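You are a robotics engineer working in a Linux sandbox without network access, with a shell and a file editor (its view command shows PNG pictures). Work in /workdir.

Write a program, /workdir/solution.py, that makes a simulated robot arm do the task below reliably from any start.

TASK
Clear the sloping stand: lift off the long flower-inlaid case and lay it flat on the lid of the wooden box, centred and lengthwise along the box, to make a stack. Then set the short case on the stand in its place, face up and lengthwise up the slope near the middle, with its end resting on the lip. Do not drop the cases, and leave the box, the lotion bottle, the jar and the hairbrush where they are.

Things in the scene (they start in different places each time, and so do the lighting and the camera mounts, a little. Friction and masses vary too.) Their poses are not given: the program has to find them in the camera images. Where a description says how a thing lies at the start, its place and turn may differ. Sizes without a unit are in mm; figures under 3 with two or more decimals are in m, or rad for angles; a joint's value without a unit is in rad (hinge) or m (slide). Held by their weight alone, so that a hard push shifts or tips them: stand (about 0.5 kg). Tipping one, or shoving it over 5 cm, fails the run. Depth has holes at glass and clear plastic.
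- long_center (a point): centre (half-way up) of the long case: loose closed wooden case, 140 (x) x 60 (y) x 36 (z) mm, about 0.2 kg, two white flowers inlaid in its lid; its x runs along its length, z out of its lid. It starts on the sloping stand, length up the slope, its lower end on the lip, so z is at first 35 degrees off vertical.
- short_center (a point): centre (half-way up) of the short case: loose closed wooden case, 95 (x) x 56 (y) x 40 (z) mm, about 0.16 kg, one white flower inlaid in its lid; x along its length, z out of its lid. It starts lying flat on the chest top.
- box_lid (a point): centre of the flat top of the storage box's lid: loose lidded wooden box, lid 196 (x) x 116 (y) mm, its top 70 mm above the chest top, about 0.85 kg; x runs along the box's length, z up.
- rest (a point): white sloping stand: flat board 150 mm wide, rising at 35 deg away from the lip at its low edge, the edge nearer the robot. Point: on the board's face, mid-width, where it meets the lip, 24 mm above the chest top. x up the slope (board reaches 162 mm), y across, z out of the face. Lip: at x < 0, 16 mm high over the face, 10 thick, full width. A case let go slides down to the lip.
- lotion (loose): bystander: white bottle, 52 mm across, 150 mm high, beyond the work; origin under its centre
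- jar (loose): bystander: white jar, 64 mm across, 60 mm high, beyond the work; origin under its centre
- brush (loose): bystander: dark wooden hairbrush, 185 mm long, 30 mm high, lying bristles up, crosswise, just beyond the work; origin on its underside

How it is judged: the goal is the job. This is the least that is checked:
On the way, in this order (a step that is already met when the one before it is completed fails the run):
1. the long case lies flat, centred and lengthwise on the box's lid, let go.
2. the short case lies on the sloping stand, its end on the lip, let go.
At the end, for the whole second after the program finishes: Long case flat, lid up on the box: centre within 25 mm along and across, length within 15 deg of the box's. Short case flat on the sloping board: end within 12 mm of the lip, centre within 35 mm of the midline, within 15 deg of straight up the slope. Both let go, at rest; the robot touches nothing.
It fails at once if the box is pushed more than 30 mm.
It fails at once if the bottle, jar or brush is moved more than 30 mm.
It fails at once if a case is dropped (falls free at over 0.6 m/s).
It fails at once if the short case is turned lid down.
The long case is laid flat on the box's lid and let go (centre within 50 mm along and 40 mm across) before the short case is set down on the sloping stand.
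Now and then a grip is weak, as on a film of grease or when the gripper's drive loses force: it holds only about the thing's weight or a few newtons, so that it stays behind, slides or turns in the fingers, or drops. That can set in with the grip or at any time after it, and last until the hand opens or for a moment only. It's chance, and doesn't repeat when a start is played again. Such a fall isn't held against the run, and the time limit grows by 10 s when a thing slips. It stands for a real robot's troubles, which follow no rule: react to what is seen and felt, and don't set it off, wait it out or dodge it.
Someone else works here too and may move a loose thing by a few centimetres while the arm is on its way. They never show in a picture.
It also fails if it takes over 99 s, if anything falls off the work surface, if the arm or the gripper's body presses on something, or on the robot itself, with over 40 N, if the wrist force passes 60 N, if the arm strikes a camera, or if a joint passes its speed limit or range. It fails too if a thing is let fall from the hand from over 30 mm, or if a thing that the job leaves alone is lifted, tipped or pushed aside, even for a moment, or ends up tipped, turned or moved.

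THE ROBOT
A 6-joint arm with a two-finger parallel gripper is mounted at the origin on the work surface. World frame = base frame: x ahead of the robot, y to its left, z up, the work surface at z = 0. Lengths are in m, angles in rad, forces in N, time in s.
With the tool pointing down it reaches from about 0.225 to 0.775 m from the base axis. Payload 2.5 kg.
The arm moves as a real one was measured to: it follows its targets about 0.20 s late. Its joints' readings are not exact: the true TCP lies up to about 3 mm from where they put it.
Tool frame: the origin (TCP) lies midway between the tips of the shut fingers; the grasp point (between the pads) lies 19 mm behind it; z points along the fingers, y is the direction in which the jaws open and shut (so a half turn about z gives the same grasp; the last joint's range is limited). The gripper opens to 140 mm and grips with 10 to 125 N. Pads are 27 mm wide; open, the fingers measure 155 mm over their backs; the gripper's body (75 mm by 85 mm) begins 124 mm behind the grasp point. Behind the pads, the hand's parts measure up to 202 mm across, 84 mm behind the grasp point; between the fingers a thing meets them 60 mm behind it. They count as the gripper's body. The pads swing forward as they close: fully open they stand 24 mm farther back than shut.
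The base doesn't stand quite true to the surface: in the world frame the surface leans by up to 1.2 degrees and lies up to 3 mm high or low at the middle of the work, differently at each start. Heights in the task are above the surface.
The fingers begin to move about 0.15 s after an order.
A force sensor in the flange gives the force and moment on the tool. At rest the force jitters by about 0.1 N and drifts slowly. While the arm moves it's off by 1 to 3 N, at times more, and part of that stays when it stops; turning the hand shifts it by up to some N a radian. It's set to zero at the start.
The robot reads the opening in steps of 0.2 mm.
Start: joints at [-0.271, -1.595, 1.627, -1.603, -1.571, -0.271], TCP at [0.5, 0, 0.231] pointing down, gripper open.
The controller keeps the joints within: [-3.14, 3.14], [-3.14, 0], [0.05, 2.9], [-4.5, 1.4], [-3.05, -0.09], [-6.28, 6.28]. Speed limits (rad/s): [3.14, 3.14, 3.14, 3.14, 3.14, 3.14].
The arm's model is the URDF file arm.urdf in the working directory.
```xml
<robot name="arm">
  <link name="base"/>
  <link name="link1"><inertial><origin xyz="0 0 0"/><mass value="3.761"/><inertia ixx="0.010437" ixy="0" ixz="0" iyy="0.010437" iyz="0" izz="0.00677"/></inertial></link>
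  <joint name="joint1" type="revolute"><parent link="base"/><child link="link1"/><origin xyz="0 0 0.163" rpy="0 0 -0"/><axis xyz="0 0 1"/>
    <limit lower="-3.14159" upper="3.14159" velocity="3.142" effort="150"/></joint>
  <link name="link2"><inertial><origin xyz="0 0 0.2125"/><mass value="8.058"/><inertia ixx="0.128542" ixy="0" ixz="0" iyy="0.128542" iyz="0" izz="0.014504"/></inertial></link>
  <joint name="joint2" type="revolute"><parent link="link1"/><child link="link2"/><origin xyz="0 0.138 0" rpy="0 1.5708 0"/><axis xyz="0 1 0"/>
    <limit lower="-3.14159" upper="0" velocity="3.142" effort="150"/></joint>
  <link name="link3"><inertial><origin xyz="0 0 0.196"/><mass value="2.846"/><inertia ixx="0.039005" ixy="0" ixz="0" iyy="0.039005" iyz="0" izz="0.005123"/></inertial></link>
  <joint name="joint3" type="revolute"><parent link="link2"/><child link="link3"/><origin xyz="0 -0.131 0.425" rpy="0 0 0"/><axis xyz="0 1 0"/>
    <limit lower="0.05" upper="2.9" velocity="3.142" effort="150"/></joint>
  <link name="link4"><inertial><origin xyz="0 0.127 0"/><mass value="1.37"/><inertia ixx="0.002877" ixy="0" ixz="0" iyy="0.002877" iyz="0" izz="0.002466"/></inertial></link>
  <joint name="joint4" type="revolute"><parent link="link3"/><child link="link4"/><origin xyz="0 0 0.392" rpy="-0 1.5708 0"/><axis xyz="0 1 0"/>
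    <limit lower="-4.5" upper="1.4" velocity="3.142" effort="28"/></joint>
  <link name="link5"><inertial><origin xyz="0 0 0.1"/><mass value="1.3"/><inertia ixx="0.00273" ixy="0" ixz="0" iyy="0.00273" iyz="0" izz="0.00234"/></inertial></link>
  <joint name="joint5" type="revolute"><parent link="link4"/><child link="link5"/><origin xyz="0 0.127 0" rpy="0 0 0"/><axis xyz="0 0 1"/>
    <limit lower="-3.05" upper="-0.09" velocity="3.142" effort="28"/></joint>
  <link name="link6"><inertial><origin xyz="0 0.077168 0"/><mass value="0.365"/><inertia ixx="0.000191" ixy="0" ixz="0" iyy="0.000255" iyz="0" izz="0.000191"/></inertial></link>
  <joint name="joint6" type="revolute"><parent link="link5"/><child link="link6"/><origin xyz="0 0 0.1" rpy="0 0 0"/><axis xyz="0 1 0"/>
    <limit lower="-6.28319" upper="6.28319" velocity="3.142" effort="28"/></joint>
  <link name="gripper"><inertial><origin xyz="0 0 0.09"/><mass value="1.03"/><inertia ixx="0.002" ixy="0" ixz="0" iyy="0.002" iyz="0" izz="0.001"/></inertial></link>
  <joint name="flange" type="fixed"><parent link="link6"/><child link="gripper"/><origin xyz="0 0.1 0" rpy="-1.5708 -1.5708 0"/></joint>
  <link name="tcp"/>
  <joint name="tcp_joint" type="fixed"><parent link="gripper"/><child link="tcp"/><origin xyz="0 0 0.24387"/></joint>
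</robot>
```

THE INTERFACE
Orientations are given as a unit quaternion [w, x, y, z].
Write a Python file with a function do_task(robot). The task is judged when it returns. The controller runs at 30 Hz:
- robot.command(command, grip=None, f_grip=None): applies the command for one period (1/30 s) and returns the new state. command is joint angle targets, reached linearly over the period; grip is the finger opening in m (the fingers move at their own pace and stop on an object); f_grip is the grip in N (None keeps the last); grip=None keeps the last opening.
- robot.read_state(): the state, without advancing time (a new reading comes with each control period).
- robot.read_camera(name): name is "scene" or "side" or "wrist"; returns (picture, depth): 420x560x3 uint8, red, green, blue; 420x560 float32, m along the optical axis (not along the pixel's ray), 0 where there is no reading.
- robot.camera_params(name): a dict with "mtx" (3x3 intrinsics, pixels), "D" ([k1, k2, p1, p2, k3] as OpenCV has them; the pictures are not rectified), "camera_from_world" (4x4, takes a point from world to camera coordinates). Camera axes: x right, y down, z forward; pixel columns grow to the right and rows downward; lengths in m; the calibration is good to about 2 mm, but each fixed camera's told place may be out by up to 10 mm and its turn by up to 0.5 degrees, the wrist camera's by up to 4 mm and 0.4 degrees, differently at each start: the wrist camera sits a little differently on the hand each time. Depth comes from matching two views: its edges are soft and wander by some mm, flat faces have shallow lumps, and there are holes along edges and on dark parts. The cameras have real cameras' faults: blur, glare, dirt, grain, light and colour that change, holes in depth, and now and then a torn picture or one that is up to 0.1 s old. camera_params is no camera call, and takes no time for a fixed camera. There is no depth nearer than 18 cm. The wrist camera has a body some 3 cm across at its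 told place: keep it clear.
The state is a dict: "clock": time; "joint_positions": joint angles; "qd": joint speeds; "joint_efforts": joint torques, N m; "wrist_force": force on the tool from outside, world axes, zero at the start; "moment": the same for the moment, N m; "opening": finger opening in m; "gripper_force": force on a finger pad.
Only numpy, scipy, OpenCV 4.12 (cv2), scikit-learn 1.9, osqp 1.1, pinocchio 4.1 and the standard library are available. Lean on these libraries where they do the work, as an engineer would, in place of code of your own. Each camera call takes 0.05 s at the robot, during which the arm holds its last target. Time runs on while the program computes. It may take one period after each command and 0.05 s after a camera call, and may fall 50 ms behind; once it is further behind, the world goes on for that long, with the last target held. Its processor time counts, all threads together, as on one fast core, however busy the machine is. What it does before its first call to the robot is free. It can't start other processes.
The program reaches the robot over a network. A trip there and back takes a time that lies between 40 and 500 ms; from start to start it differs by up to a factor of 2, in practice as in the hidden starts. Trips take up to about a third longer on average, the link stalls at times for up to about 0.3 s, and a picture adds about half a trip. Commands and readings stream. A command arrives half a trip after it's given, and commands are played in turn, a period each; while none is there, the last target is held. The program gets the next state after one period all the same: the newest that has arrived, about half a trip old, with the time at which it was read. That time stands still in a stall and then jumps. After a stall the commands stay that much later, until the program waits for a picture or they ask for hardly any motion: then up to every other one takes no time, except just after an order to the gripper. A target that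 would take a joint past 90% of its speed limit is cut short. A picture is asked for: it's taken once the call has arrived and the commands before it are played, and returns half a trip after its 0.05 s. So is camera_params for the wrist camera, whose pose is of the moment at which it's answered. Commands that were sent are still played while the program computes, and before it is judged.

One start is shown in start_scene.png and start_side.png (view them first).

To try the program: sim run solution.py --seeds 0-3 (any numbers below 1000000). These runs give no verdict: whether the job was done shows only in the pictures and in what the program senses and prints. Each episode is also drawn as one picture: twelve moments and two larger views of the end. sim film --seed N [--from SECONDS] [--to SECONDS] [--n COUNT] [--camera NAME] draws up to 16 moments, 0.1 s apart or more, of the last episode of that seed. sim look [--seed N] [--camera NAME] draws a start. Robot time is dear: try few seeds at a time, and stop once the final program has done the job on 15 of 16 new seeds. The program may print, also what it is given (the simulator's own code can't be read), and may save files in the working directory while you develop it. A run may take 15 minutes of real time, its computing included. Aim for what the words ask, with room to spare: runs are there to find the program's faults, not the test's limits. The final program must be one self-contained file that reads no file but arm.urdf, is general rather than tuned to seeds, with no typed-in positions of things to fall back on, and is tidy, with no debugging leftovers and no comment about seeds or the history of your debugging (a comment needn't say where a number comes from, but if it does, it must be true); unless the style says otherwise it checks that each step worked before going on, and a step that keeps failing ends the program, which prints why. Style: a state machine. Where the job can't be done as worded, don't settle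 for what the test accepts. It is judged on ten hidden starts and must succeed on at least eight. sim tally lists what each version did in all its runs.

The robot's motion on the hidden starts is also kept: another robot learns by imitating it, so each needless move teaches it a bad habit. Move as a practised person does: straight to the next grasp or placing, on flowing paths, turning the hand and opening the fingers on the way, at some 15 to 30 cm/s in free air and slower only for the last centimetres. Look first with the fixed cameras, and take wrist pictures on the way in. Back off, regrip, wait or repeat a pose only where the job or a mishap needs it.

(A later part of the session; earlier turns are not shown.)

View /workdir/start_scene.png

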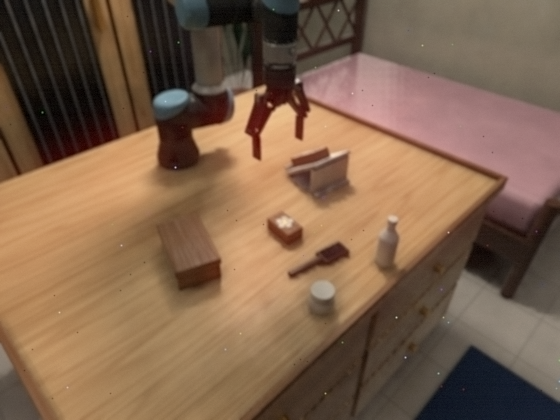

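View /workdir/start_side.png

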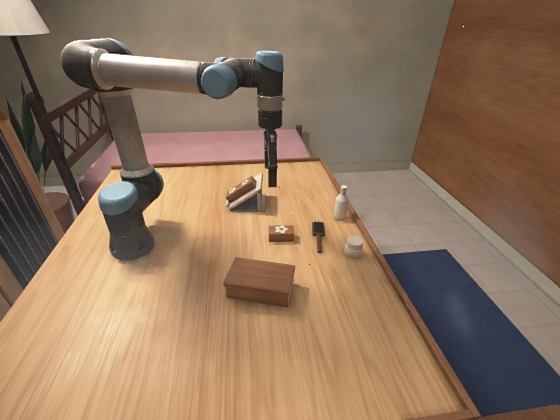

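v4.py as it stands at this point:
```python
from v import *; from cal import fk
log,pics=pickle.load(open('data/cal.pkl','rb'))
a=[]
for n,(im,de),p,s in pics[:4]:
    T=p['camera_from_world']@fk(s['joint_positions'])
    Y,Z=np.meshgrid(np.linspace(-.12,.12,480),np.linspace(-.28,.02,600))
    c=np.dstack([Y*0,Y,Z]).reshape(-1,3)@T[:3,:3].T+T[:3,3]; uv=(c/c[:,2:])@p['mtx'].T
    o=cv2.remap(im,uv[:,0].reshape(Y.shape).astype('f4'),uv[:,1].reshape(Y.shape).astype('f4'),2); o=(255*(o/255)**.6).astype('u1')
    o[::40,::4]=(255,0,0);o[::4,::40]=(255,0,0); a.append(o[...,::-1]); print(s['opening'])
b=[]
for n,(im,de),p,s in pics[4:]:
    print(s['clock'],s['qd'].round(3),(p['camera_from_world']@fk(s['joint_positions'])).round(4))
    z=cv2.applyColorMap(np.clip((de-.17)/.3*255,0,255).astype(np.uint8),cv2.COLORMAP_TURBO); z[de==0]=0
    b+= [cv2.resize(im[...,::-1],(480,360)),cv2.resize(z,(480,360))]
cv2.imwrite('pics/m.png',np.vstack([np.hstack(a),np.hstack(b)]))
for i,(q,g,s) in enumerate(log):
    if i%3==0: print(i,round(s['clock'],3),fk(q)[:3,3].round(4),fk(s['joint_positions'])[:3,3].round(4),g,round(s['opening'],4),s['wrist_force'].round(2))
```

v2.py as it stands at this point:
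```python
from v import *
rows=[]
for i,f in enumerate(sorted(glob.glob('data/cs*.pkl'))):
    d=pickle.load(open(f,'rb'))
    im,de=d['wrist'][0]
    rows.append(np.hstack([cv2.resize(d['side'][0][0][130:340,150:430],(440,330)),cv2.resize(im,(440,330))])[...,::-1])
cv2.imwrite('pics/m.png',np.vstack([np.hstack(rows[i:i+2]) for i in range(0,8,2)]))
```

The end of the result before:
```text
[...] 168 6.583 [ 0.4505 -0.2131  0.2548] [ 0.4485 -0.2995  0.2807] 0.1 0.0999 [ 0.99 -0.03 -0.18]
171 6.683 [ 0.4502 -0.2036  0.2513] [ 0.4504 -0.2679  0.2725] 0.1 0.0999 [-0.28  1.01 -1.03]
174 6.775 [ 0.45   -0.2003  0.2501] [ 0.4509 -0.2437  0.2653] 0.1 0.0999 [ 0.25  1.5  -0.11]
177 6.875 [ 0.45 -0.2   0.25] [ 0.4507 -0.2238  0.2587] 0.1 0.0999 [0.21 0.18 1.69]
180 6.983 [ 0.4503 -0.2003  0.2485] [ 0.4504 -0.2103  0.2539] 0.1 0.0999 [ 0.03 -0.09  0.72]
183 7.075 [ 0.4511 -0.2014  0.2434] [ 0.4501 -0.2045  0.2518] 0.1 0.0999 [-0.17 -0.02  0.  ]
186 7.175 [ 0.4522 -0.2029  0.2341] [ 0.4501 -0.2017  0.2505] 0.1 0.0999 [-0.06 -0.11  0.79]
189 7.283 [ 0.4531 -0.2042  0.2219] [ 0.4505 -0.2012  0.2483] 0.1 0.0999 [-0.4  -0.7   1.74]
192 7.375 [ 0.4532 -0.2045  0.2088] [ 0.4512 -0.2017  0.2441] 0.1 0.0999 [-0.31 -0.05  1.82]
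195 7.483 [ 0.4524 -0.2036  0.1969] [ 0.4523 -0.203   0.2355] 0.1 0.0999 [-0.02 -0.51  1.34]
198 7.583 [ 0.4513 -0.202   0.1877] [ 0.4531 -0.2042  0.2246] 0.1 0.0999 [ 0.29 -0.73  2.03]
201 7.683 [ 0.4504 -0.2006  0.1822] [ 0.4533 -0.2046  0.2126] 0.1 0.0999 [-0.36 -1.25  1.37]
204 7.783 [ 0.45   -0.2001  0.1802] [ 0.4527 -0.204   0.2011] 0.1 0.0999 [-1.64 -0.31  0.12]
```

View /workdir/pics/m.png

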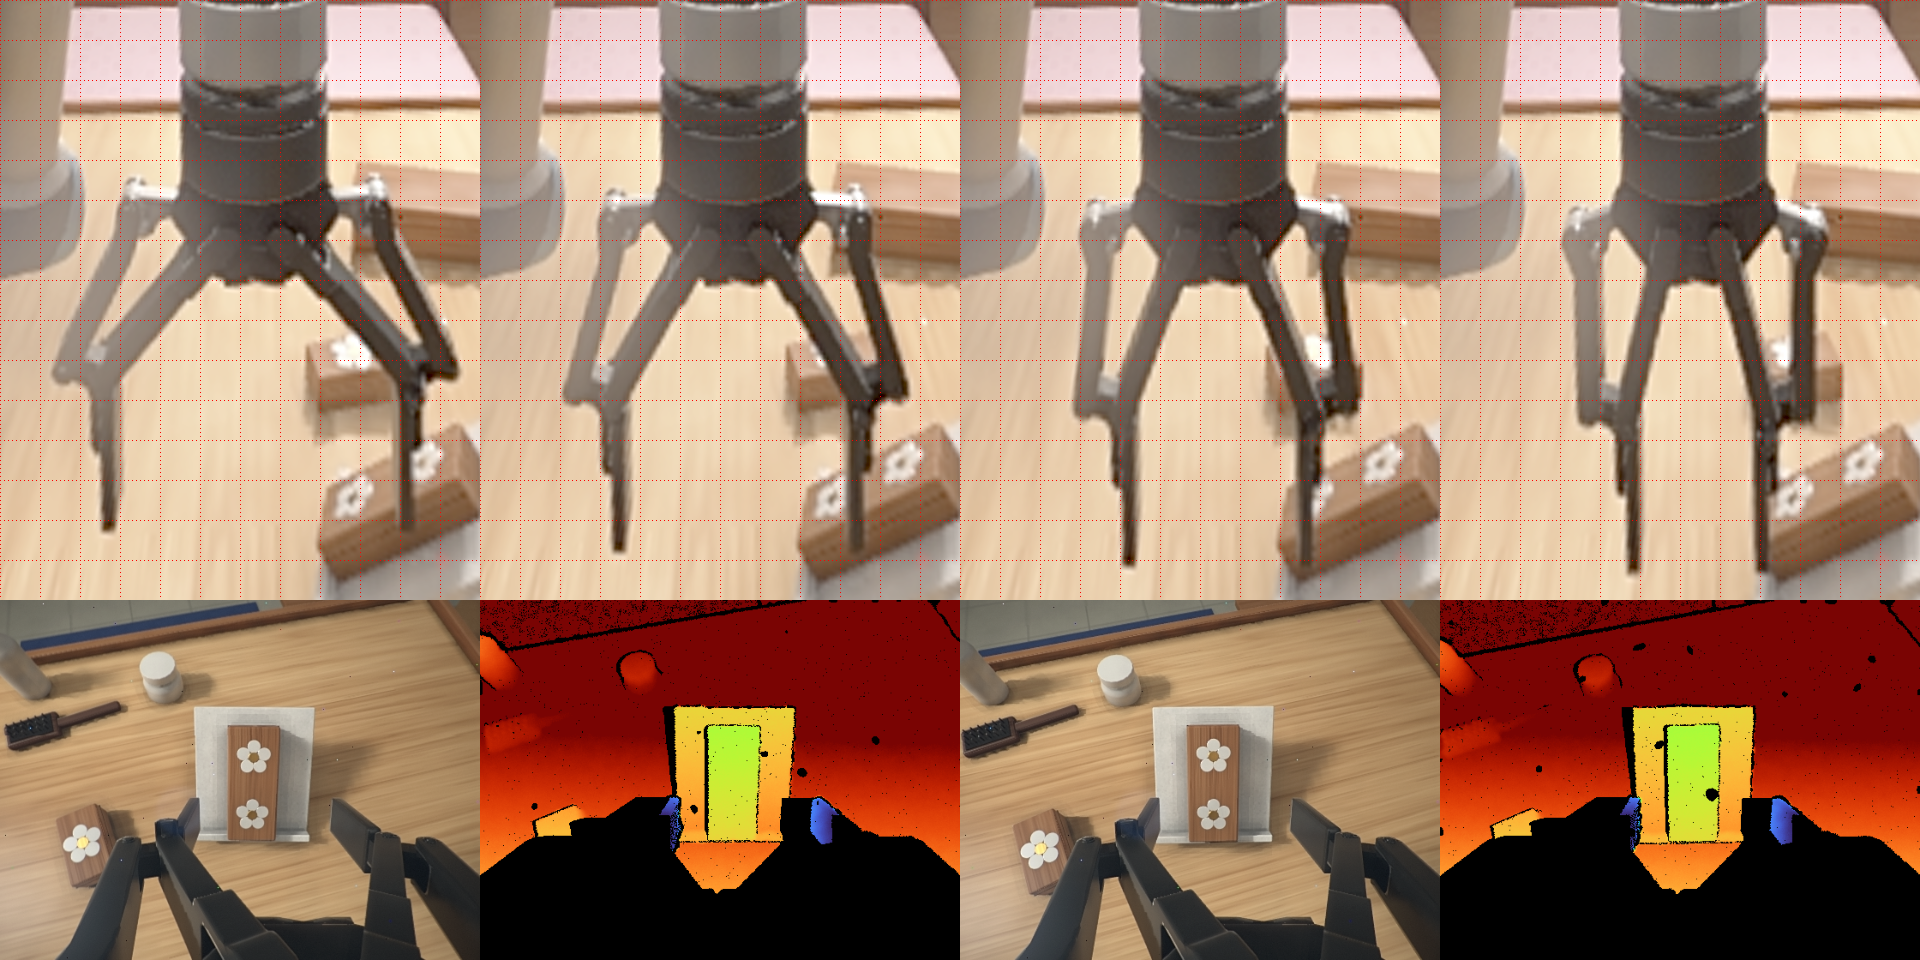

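```bash
cd /workdir; cat > lag.py <<'E'
import pickle,numpy as np
from scipy.optimize import least_squares
log,_=pickle.load(open('data/cal.pkl','rb')); log=log[:78]
c=np.array([l[0][5] for l in log]); tc=(np.arange(len(c))+1)/30
t=np.array([l[2]['clock'] for l in log]); y=np.array([l[2]['joint_positions'][5] for l in log])
def f(p):
    tt=np.arange(0,3,.002); u=np.interp(tt-p[0],tc,c)
    for tau in p[1:]:
        o=u.copy(); a=1-np.exp(-.002/abs(tau))
        for i in range(1,len(u)): o[i]=o[i-1]+a*(u[i]-o[i-1])
        u=o
    return np.interp(t,tt,u)-y
for p in ([.2,.1],[.2,.1,.03]):
    r=least_squares(f,p); print(r.x,np.abs(r.fun).max())
E
python3 lag.py
cat > solution.py <<'E'
"""Move the long case from the sloping stand to the box's lid, then the short case to the stand.

The cameras first give every thing's rough place. On the way in to each grasp and each placing, one
wrist picture gives the exact pose of the flat face that matters. `Job` is the state machine.

Poses are 4x4 matrices in the world frame. A thing's pose is that of the centre of its upper face,
with x along its length and z out of the face.
"""
from dataclasses import dataclass
from enum import Enum, auto

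import cv2
import numpy as np
import pinocchio as pin
from scipy.interpolate import BSpline, CubicSpline
from scipy.optimize import least_squares
from scipy.spatial import cKDTree
from scipy.spatial.transform import Rotation

cv2.setNumThreads(1)

# ---------------------------------------------------------------------------------- the things

SIZE = {
    "long": (0.140, 0.060, 0.036),
    "short": (0.095, 0.056, 0.040),
    "box": (0.196, 0.116, 0.070),
    "stand": (0.172, 0.150, 0.008),    # the board, with the strip under the lip
}
SUPPORT = {"long": "box", "short": "stand"}    # where each case goes, in the order of the job
SLOPE = np.radians(35)
LIP_THICKNESS, LIP_HEIGHT = 0.010, 0.016
LIP_X = LIP_THICKNESS - SIZE["stand"][0] / 2   # the lip's inner face, in the board's frame
BOARD_HEIGHT = 0.024 - LIP_X * np.sin(SLOPE)   # of the board's centre

# ---------------------------------------------------------------------------------- the motion

PERIOD = 1 / 30
LEAD = 0.08                # s by which targets run ahead, against the arm's lag
SPEED, ACCELERATION = 0.28, 0.8
TURN_SPEED, JOINT_SPEED = 1.2, 1.5
CONTACT_SPEED = 0.025
GRIP_FORCE = 25.0
BUMP_FORCE = 15.0
TIP_HEIGHT = 0.007         # of the TCP over the underside of a grasped case
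LOOK_HEIGHT = 0.075        # of the TCP over its grasp pose, for the wrist picture
HOVER_HEIGHT = 0.050       # of a held case over its goal, for the wrist picture
LIP_GAP = 0.002            # left between the short case and the lip; it slides the rest
CLEARANCE = 0.030          # wanted between hand or load and anything it passes
MAX_MISHAPS = 5            # for each case
TIME_LIMIT = 92.0

UP = np.array([0.0, 0.0, 1.0])


# ==================================================================================== geometry

def shift(x=0.0, y=0.0, z=0.0):
    pose = np.eye(4)
    pose[:3, 3] = x, y, z
    return pose


def turn(axis, angle):
    pose = np.eye(4)
    pose[:3, :3] = Rotation.from_euler(axis, angle).as_matrix()
    return pose


def frame(origin, z_axis, x_hint):
    """The pose at `origin` with the given z axis and x as near `x_hint` as can be."""
    y_axis = np.cross(z_axis, x_hint)
    y_axis /= np.linalg.norm(y_axis)
    pose = shift(*origin)
    pose[:3, :3] = np.column_stack([np.cross(y_axis, z_axis), y_axis, z_axis])
    return pose


def apply(pose, points):
    """Transform points by one pose, or by each of a stack of poses."""
    return points @ np.swapaxes(pose[..., :3, :3], -1, -2) + pose[..., None, :3, 3]


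def angle_between(a, b):
    return np.arccos(np.clip(a @ b, -1, 1))


def facing(pose, direction):
    """`pose`, or its half turn about z, whichever has x along `direction`."""
    return pose if pose[:3, 0] @ direction >= 0 else pose @ turn("z", np.pi)


def lattice(low, high, step):
    axes = [np.linspace(a, b, int(np.ceil((b - a) / step)) + 1) for a, b in zip(low, high)]
    return np.stack(np.meshgrid(*axes, indexing="ij"), -1).reshape(-1, len(axes))


def block(size, step):
    """Points on the surface of a block that hangs from its upper face."""
    low, high = np.array([-size[0] / 2, -size[1] / 2, -size[2]]), np.array([size[0] / 2, size[1] / 2, 0])
    points = lattice(low, high, step)
    return points[(np.isclose(points, low) | np.isclose(points, high)).any(1)]


def block_distance(points, size):
    """Distance of points from a block that hangs from its upper face."""
    beyond = np.abs(points + [0, 0, size[2] / 2]) - np.array(size) / 2
    return np.linalg.norm(np.maximum(beyond, 0), axis=-1)


def fit_plane(points, tolerance):
    """Centre and normal of the plane through most of the points."""
    points = near = points[::1 + len(points) // 2000]
    for _ in range(4):
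        centre = near.mean(0)
        normal = np.linalg.eigh(np.cov(near.T))[1][:, 0]
        error = np.abs((points - centre) @ normal)
        near = points[error <= max(tolerance, 2 * np.median(error))]
    return centre, normal


def hand_points(opening):
    """Points on the outside of the hand, in the tool frame."""
    tip = -0.024 * (opening / 0.14) ** 2
    pad = opening / 2 + 0.008
    outline = np.array([(pad, tip), (pad, tip - 0.035), (pad + 0.005, tip - 0.040),
                        (pad + 0.005, tip - 0.068), (pad + 0.023, tip - 0.074), (0.066, -0.175)])
    knots = np.linspace(0, len(outline) - 1, 16)
    y, z = (np.interp(knots, np.arange(len(outline)), column) for column in outline.T)
    return np.vstack([np.column_stack([np.full_like(y, x), side * y, z])
                      for x in (-0.014, 0.014) for side in (-1, 1)])


TOOL_DOWN = turn("x", np.pi)    # a tool frame in the frame of the face it points at


# ================================================================================== perception

class Camera:
    """Takes pictures and rectifies them."""

    def __init__(self, robot, name, scale=1.0):
        self.robot, self.name = robot, name
        params = robot.camera_params(name)
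        self.pose = np.linalg.inv(params["camera_from_world"])
        self.matrix = np.diag([scale, scale, 1.0]) @ params["mtx"]
        width, height = int(560 * scale), int(420 * scale)
        self.maps = cv2.initUndistortRectifyMap(params["mtx"], np.asarray(params["D"]), None,
                                                self.matrix, (width, height), cv2.CV_32FC1)
        u, v = np.meshgrid(np.arange(width), np.arange(height))
        self.rays = (np.dstack([u, v, np.ones_like(u)]) @ np.linalg.inv(self.matrix).T).astype(np.float32)

    def read(self):
        colour, depth = (cv2.remap(image, *self.maps, cv2.INTER_NEAREST)
                         for image in self.robot.read_camera(self.name))
        return colour, cv2.medianBlur(depth, 3)


class View:
    """A rectified picture with the pose it was taken from."""

    def __init__(self, camera, colour, depth, pose):
        self.camera, self.colour, self.depth, self.pose = camera, colour, depth, pose
        self.valid = depth > 0
        self.origin = pose[:3, 3]
        self.rays = cv2.transform(camera.rays, pose[:3, :3])
        self.points = self.rays * depth[..., None] + self.origin.astype(np.float32)
        self._patches = None

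    def project(self, points):
        """Row, column and depth of world points, and whether they are in the picture."""
        projection = np.eye(4)
        projection[:3, :3] = self.camera.matrix
        local = apply((projection @ np.linalg.inv(self.pose)).astype(np.float32), points.reshape(-1, 3))
        u, v, depth = local.T.reshape(3, *points.shape[:-1])
        column, row = (np.rint(w / np.maximum(depth, 0.01)).astype(np.int32) for w in (u, v))
        shown = (row >= 0) & (row < self.depth.shape[0]) & (column >= 0) & (column < self.depth.shape[1])
        return row * shown, column * shown, depth, shown

    def gap(self, points):
        """How far behind each point the seen surface lies; very negative where nothing is seen."""
        row, column, depth, shown = self.project(points)
        return self.depth[row, column] * shown - depth

    def solid_points(self, table):
        """Points of things on the table, without the smear that depth has behind edges."""
        kernel = np.ones((3, 3), np.uint8)
        jump = cv2.dilate(self.depth, kernel) - cv2.erode(self.depth, kernel)
        firm = self.valid & (jump < 9 * self.depth / self.camera.matrix[0, 0])
        points = self.points[firm & (self.points[..., 2] < 0.18)]
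        height = (points - table[:3, 3]) @ table[:3, 2]
        return points[(height > 0.015) & in_reach(points)]

    def table(self):
        """The work surface's pose."""
        points = self.points[::2, ::2][self.valid[::2, ::2]]
        points = points[in_reach(points) & (np.abs(points[:, 2]) < 0.035)]
        if len(points) < 1000:
            return None
        centre, normal = fit_plane(points, 0.002)
        return frame(centre, normal * np.sign(normal[2]), [1, 0, 0])

    def patches(self):
        """Masks of the connected flat patches in the depth picture."""
        if self._patches is None:
            inverse = 1 / np.maximum(self.depth, 0.05)
            bend = np.abs(cv2.GaussianBlur(inverse, (5, 5), 1.2) - cv2.GaussianBlur(inverse, (3, 3), 0.6))
            flat = self.valid & (bend * self.depth ** 2 < 0.0005)
            flat = cv2.morphologyEx(flat.astype(np.uint8), cv2.MORPH_OPEN, np.ones((3, 3), np.uint8))
            count, labels, stats, _ = cv2.connectedComponentsWithStats(flat, connectivity=4)
            self._patches = []
            for label in range(1, count):
                if stats[label, cv2.CC_STAT_AREA] >= 60:
                    mask = labels == label
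                    centre, normal = fit_plane(self.points[mask], 0.001)
                    self._patches.append((mask, centre, normal * np.sign(normal @ (self.origin - centre))))
        return self._patches

    def find_face(self, size, guess, reach, tilt, least_seen=0.1):
        """The pose of a rectangular face within `reach` and `tilt` of `guess`, or None."""
        candidates = []
        for mask, centre, normal in self.patches():
            distance = block_distance(apply(np.linalg.inv(guess), centre[None]), (*size[:2], 0))[0]
            if distance < reach and angle_between(normal, guess[:3, 2]) < tilt:
                candidates.append((-mask.sum() * np.exp(-distance / reach), mask, centre, normal))
        for _, mask, centre, normal in sorted(candidates, key=lambda c: c[0])[:6]:
            pose = self._fit_face(np.array(size[:2]) / 2, guess, mask, centre, normal, least_seen)
            if pose is not None and np.linalg.norm(pose[:3, 3] - guess[:3, 3]) < reach:
                return pose
        return None

    def _fit_face(self, half, guess, patch, centre, normal, least_seen):
        """Fit a rectangle that covers the rays which end on a plane and none that pass through it."""
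        if np.linalg.norm(self.points[patch] - centre, axis=1).max() > 2 * np.linalg.norm(half):
            return None
        height = self.points @ normal.astype(np.float32) - centre @ normal
        level = self.valid & (np.abs(height) < 0.0025)
        labels = cv2.connectedComponents(level.astype(np.uint8), connectivity=4)[1]
        if not (patch & level).any():
            return None
        face = labels == np.bincount(labels[patch & level]).argmax()
        through = self.valid & (height < -0.005)
        plane = frame(centre, normal, guess[:3, 0])

        def on_plane(mask):
            rays = self.rays[mask]
            depth = (centre - self.origin) @ normal / np.minimum(rays @ normal, -1e-3)
            return (self.origin + rays * depth[:, None] - centre) @ plane[:3, :2]

        def outside(points, fit):
            cos, sin = np.cos(fit[2]), np.sin(fit[2])
            return (np.abs((points - fit[:2]) @ [[cos, -sin], [sin, cos]]) - half).max(1)

        face_mask = face.astype(np.uint8)
        rim = on_plane(face & (cv2.erode(face_mask, np.ones((3, 3), np.uint8)) == 0))
        beyond = on_plane(through & (cv2.dilate(face_mask, np.ones((7, 7), np.uint8)) > 0))
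        inner, passing = on_plane(face), on_plane(through)
        seen = cv2.contourArea(cv2.convexHull(rim.astype(np.float32))) / (4 * half.prod())
        if not least_seen < seen < 1.25:
            return None

        guessed = (guess[:3, 3] - centre) @ plane[:3, :2]

        def residuals(fit):
            return np.r_[np.maximum(outside(rim, fit) + 0.002, 0), np.maximum(0.002 - outside(beyond, fit), 0),
                         0.01 * (fit[:2] - guessed)]

        yaw = (np.radians(cv2.minAreaRect(rim.astype(np.float32))[2]) + np.pi / 4) % (np.pi / 2) - np.pi / 4
        for yaw in (yaw, yaw - np.copysign(np.pi / 2, yaw)):
            axes = turn("z", yaw)[:2, :2]
            low, high = (rim @ axes).min(0), (rim @ axes).max(0)
            if (high - low > 2 * half + 0.015).any():
                continue
            start = axes @ np.clip(guessed @ axes, high - half, low + half)
            fit = least_squares(residuals, np.r_[start, yaw], loss="soft_l1", f_scale=0.002,
                                x_scale=[0.01, 0.01, 0.2], ftol=1e-4, max_nfev=20).x
            wrong = (outside(inner, fit) > 0.003).sum() + (outside(passing, fit) < -0.003).sum()
            if wrong < 0.04 * len(inner):
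                return plane @ shift(*fit[:2]) @ turn("z", fit[2])
        return None


def in_reach(points):
    radius = np.hypot(points[:, 0], points[:, 1])
    return (radius > 0.25) & (radius < 0.9) & (points[:, 0] > 0.15)


def template(size, pose):
    """Points on a block's upper face, and points of the empty space around and above it."""
    half = np.array([size[0] / 2, size[1] / 2, 0])
    step = np.sqrt(size[0] * size[1] / 30)
    face = lattice(-half + [0.005, 0.005, 0], half - [0.005, 0.005, 0], step)
    around = lattice(-half - [0.012, 0.012, 0], half + [0.012, 0.012, 0], step)
    around = around[(np.abs(around[:, :2]) > half[:2]).any(1)]
    return apply(pose, face), apply(pose, around)


def search(views, table, points, model, yaws):
    """The place on the table where `model` best agrees with the depth pictures, and that agreement.

    `model` is (face points, empty points), standing on the table; `points` suggest places to try.
    """
    face, empty = model
    samples = np.vstack(model).astype(np.float32)

    def poses(places):
        stack = np.tile(np.eye(4), (len(places), 1, 1))
        stack[:, :3, :3] = Rotation.from_rotvec(places[:, 2:] * UP).as_matrix()
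        stack[:, :2, 3] = places[:, :2]
        return table @ stack

    def score(places):
        world, total = apply(poses(places).astype(np.float32), samples), 0
        for view in views:
            gap = view.gap(world)
            match = np.exp(-np.minimum((gap / 0.010) ** 2, 20))
            total += (match - (gap > 0.020))[:, :len(face)].mean(1) - 0.7 * match[:, len(face):].mean(1)
        return total

    local = apply(np.linalg.inv(table), points)
    local = local[(local[:, 2] > np.median(face[:, 2]) - 0.008) & (local[:, 2] < face[:, 2].max() + 0.008)]
    cells = np.unique(np.round(local[:, :2] / 0.02), axis=0) * 0.02
    if not len(cells):
        return None, 0.0
    places = np.column_stack([np.repeat(cells, len(yaws), 0), np.tile(yaws, len(cells))])
    for keep, step in ((8, 0.009), (3, 0.006), (1, 0.004), (1, 0.002)):
        best = places[np.argsort(-score(places))[:keep]]
        places = (best[:, None] + lattice([-1] * 3, [1] * 3, 1) * [step, step, 14 * step]).reshape(-1, 3)
    scores = score(places)
    return poses(places)[scores.argmax()], scores.max()


# ====================================================================================== motion

class Stuck(Exception):
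    """The job can't go on; the message says why."""


class Arm:
    """Kinematics, and smooth streaming of paths."""

    def __init__(self, robot):
        self.model = pin.buildModelFromUrdf("arm.urdf")
        self.data = self.model.createData()
        self.tcp = self.model.getFrameId("tcp")
        self.low = np.array([-3.14, -3.14, 0.05, -4.5, -3.05, -6.28])
        self.high = np.array([3.14, 0.0, 2.9, 1.4, -0.09, 6.28])
        self.robot = robot
        self.state = robot.read_state()
        self.target = np.array(self.state["joint_positions"])
        self.opening = 0.14

    def forward(self, joints):
        pin.framesForwardKinematics(self.model, self.data, joints)
        return self.data.oMf[self.tcp].homogeneous.copy()

    @property
    def pose(self):
        """The TCP pose last commanded."""
        return self.forward(self.target)

    def measured_pose(self, age=0.0):
        return self.forward(self.state["joint_positions"] - age * self.state["qd"])

    def solve(self, poses):
        """Joint angles along a dense path from the present pose, or None if it is out of reach."""
        joints, path = self.target, []
        for pose in poses:
            goal = pin.SE3(pose)
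            for _ in range(12):
                pin.framesForwardKinematics(self.model, self.data, joints)
                error = pin.log6(self.data.oMf[self.tcp].actInv(goal)).vector
                if error @ error < 1e-10:
                    break
                jacobian = pin.computeFrameJacobian(self.model, self.data, joints, self.tcp)
                joints = joints + np.clip(np.linalg.solve(jacobian, error), -0.2, 0.2)
            else:
                return None
            path.append(joints)
        path = np.array(path)
        return path if ((path > self.low + 0.02) & (path < self.high - 0.02)).all() else None

    def send(self, joints):
        self.target = joints
        self.state = self.robot.command(joints, grip=self.opening, f_grip=GRIP_FORCE)

    def hold(self, seconds, until=lambda: False):
        for _ in range(round(seconds / PERIOD)):
            self.send(self.target)
            if until():
                return True
        return False

    def follow(self, poses, opening=None, gentle_start=False, gentle_end=False, alarm=lambda: False):
        """Run along a dense path; if `alarm` goes off, brake and return False.

        `opening` is ordered once the hand is clear of where it began.
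        """
        joints = self.solve(poses)
        if joints is None:
            raise Stuck("the pose it needs is out of the arm's reach")
        length, progress = time_law(poses, joints, gentle_start, gentle_end)
        curve = CubicSpline(length, joints)
        for tick, distance in enumerate(progress):
            if opening is not None and distance > min(0.06, length[-1] / 2):
                self.opening = opening
            self.send(curve(distance))
            if alarm():
                for braking in tick + np.cumsum(np.linspace(0.8, 0.2, 4)):
                    self.send(curve(np.interp(braking, np.arange(len(progress)), progress)))
                return False
        return True


def time_law(poses, joints, gentle_start, gentle_end):
    """Distance along a path at its samples, and the distance to command in each period."""
    moves = np.diff(poses[:, :3, 3], axis=0)
    turns = Rotation.from_matrix(np.swapaxes(poses[:-1, :3, :3], 1, 2) @ poses[1:, :3, :3]).magnitude()
    steps = 1e-7 + np.max([np.linalg.norm(moves, axis=1), turns * SPEED / TURN_SPEED,
                           np.abs(np.diff(joints, axis=0)).max(1) * SPEED / JOINT_SPEED], axis=0)
    length = np.r_[0, np.cumsum(steps)]
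    curvature = np.linalg.norm(np.diff(moves / steps[:, None], axis=0), axis=1) / steps[1:]
    speed = np.r_[0, np.minimum(SPEED, np.sqrt(1.5 * ACCELERATION / (curvature + 1e-6))), 0]
    if gentle_start:
        speed = np.minimum(speed, 2 * CONTACT_SPEED + 6 * length)
    if gentle_end:
        speed = np.minimum(speed, CONTACT_SPEED + 4 * (length[-1] - length))
    for i in range(len(steps)):
        speed[i + 1] = min(speed[i + 1], np.sqrt(speed[i] ** 2 + 2 * ACCELERATION * steps[i]))
    for i in reversed(range(len(steps))):
        speed[i] = min(speed[i], np.sqrt(speed[i + 1] ** 2 + 2 * ACCELERATION * steps[i]))
    times = np.r_[0, np.cumsum(2 * steps / (speed[:-1] + speed[1:]))]
    progress = CubicHermiteSpline(times, length, speed)(np.r_[np.arange(0, times[-1], PERIOD), times[-1]])
    window = np.hanning(8)[1:-1]
    progress = np.convolve(np.pad(progress, len(window) - 1, "edge"), window / window.sum(), "valid")
    progress += LEAD * np.gradient(progress, PERIOD)
    return length, np.r_[np.clip(progress[1:-1], 0, length[-1]), length[-1]]


def spline(controls, count=50):
    """A dense, smooth path from the first pose to the last, drawn towards those between."""
    controls = np.array(controls)
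    start = Rotation.from_matrix(controls[0, :3, :3])
    turns = (start.inv() * Rotation.from_matrix(controls[:, :3, :3])).as_rotvec()
    degree = min(3, len(controls) - 1)
    knots = np.pad(np.linspace(0, 1, len(controls) - degree + 1), degree, "edge")
    curve = BSpline(knots, np.hstack([controls[:, :3, 3], turns]), degree)(np.linspace(0, 1, count))
    poses = np.tile(np.eye(4), (count, 1, 1))
    poses[:, :3, 3] = curve[:, :3]
    poses[:, :3, :3] = (start * Rotation.from_rotvec(curve[:, 3:])).as_matrix()
    return poses
E
sed -i 's/import BSpline, CubicSpline/import BSpline, CubicHermiteSpline, CubicSpline/' solution.py
cat > t1.py <<'E'
import pickle,glob,time
from solution import *
class Fake:
    def __init__(s,d): s.d=d
    def camera_params(s,n): return s.d[n+'_p']
    def read_camera(s,n): return s.d[n][0]
ims=[]
for f in sorted(glob.glob('data/c[0-9s]*.pkl')):
    r=Fake(pickle.load(open(f,'rb'))); t0=time.process_time()
    cams=[Camera(r,'wrist',.5),Camera(r,'scene'),Camera(r,'side')]
    views=[View(c,*c.read(),c.pose) for c in cams]; table=views[0].table()
    for i in (1,2):
        v=views[i]; t=v.table(); on=t[:3,3]-table[:3,2]*((t[:3,3]-table[:3,3])@table[:3,2])
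        views[i]=View(v.camera,v.colour,v.depth,frame(on,table[:3,2],[1,0,0])@np.linalg.inv(t)@v.pose)
    pts=np.vstack([v.solid_points(table) for v in views]); n0=len(pts)
    for v in views: pts=pts[v.gap(pts)<.03]
    t1=time.process_time()
    board=shift(z=BOARD_HEIGHT)@turn('y',-SLOPE); case=board@shift(LIP_X+.07,0,.036)
    a,b=template(SIZE['stand'],board),template(SIZE['long'],case)
    mod={'box':template(SIZE['box'],shift(z=.07)),'stand':(np.vstack([a[0][abs(a[0][:,1])>.03],b[0]]),np.vstack([a[1],b[1]])),'short':template(SIZE['short'],shift(z=.04))}
    img=np.zeros((420,560,3),np.uint8); px=lambda P:np.c_[(.5-P[:,1])*560,(.9-P[:,0])*560].astype(int)
    col=cv2.applyColorMap(np.clip((pts[:,2]+.02)/.18*255,0,255).astype(np.uint8),cv2.COLORMAP_TURBO)[:,0]
    for k in np.argsort(pts[:,2]): cv2.circle(img,tuple(px(pts[k:k+1])[0].tolist()),1,col[k].tolist(),-1)
    out=''
    for n,loc in (('box',shift(z=.07)),('stand',board),('short',shift(z=.04))):
        t2=time.process_time()
        T,s=search(views,table,pts,mod[n],np.radians(np.arange(-45,46,15) if n=='stand' else np.arange(-90,90,20))); T=T@loc
        out+=f' {n} {s:.2f} {time.process_time()-t2:.2f}s'
        c=lambda T:px(apply(T,np.array([[1,1,0],[1,-1,0],[-1,-1,0],[-1,1,0]])*np.array(SIZE[n])/2))
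        cv2.polylines(img,[c(T)],True,(255,255,255))
        t2=time.process_time(); P=views[0].find_face(SIZE[n],T,.05,.3)
        if P is not None: cv2.polylines(img,[c(P)],True,(255,0,255)); out+=f' {((np.linalg.inv(T)@P)[:3,3]*1e3).round()} {time.process_time()-t2:.3f}'
    print(f[5:10],n0,len(pts),round(t1-t0,2),out); ims.append(img[:340])
cv2.imwrite('pics/m.png',np.vstack([np.hstack(ims[i:i+3]) for i in range(0,12,3)]))
E
OMP_NUM_THREADS=1 OPENBLAS_NUM_THREADS=1 python3 t1.py
```

View /workdir/pics/m.png

```text
[0.15154432 0.11591968] 0.0009790918645919966
[0.11164879 0.05504964 0.10147501] 0.00010864173485786166
c0_51 14815 14641 0.09  box 1.99 0.01s [-3. -0.  0.] 0.014 stand 0.45 0.01s short 2.27 0.01s [-2.  4.  0.] 0.006
c1_27 20340 19663 0.07  box 1.35 0.01s [-5.  1. -1.] 0.014 stand 1.18 0.01s short 1.52 0.01s [-3.  3. -0.] 0.007
c2_41 18045 17811 0.04  box 1.20 0.01s stand 1.17 0.01s short 1.87 0.01s [-0.  1. -0.] 0.006
c3_47 16681 15239 0.05  box 1.71 0.01s [-3.  4. -0.] 0.012 stand 0.57 0.01s [-12.  -9.  12.] 0.007 short 1.56 0.01s [-11.   4.   0.] 0.007
cs19. 18906 18522 0.04  box 2.18 0.01s [-1.  2. -0.] 0.012 stand 0.37 0.01s short 1.82 0.01s [-1.  1.  0.] 0.007
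cs21. 18705 16913 0.04  box 1.69 0.01s [-3.  1.  0.] 0.012 stand 0.83 0.01s [2. 7. 1.] 0.005 short 1.88 0.01s [2. 1. 0.] 0.006
cs27. 18293 16437 0.05  box 1.29 0.01s stand 1.07 0.01s short 1.53 0.01s [ 0. -1.  1.] 0.007
cs28. 14761 13984 0.04  box 1.19 0.01s stand 0.81 0.01s [ 1. -1. -1.] 0.006 short 1.59 0.01s [ 5. -2.  1.] 0.006
cs30. 16003 14260 0.04  box 1.39 0.01s [-3. -2. -0.] 0.011 stand 0.57 0.01s [0. 8. 3.] 0.006 short 1.43 0.01s [ 0. 10.  0.] 0.006
cs36. 16077 15107 0.03  box 1.43 0.01s [-5.  2. -1.] 0.011 stand 0.84 0.01s short 1.70 0.01s [-2.  1.  0.] 0.006
cs45. 18383 17610 0.05  box 1.35 0.01s [ 1. -7. -0.] 0.011 stand 1.22 0.01s short 1.90 0.01s [2. 2. 0.] 0.006
cs47. 17950 17190 0.04  box 1.45 0.01s [-9.  5. -1.] 0.011 stand 1.12 0.01s short 1.99 0.01s [-3.  3. -0.] 0.006
```

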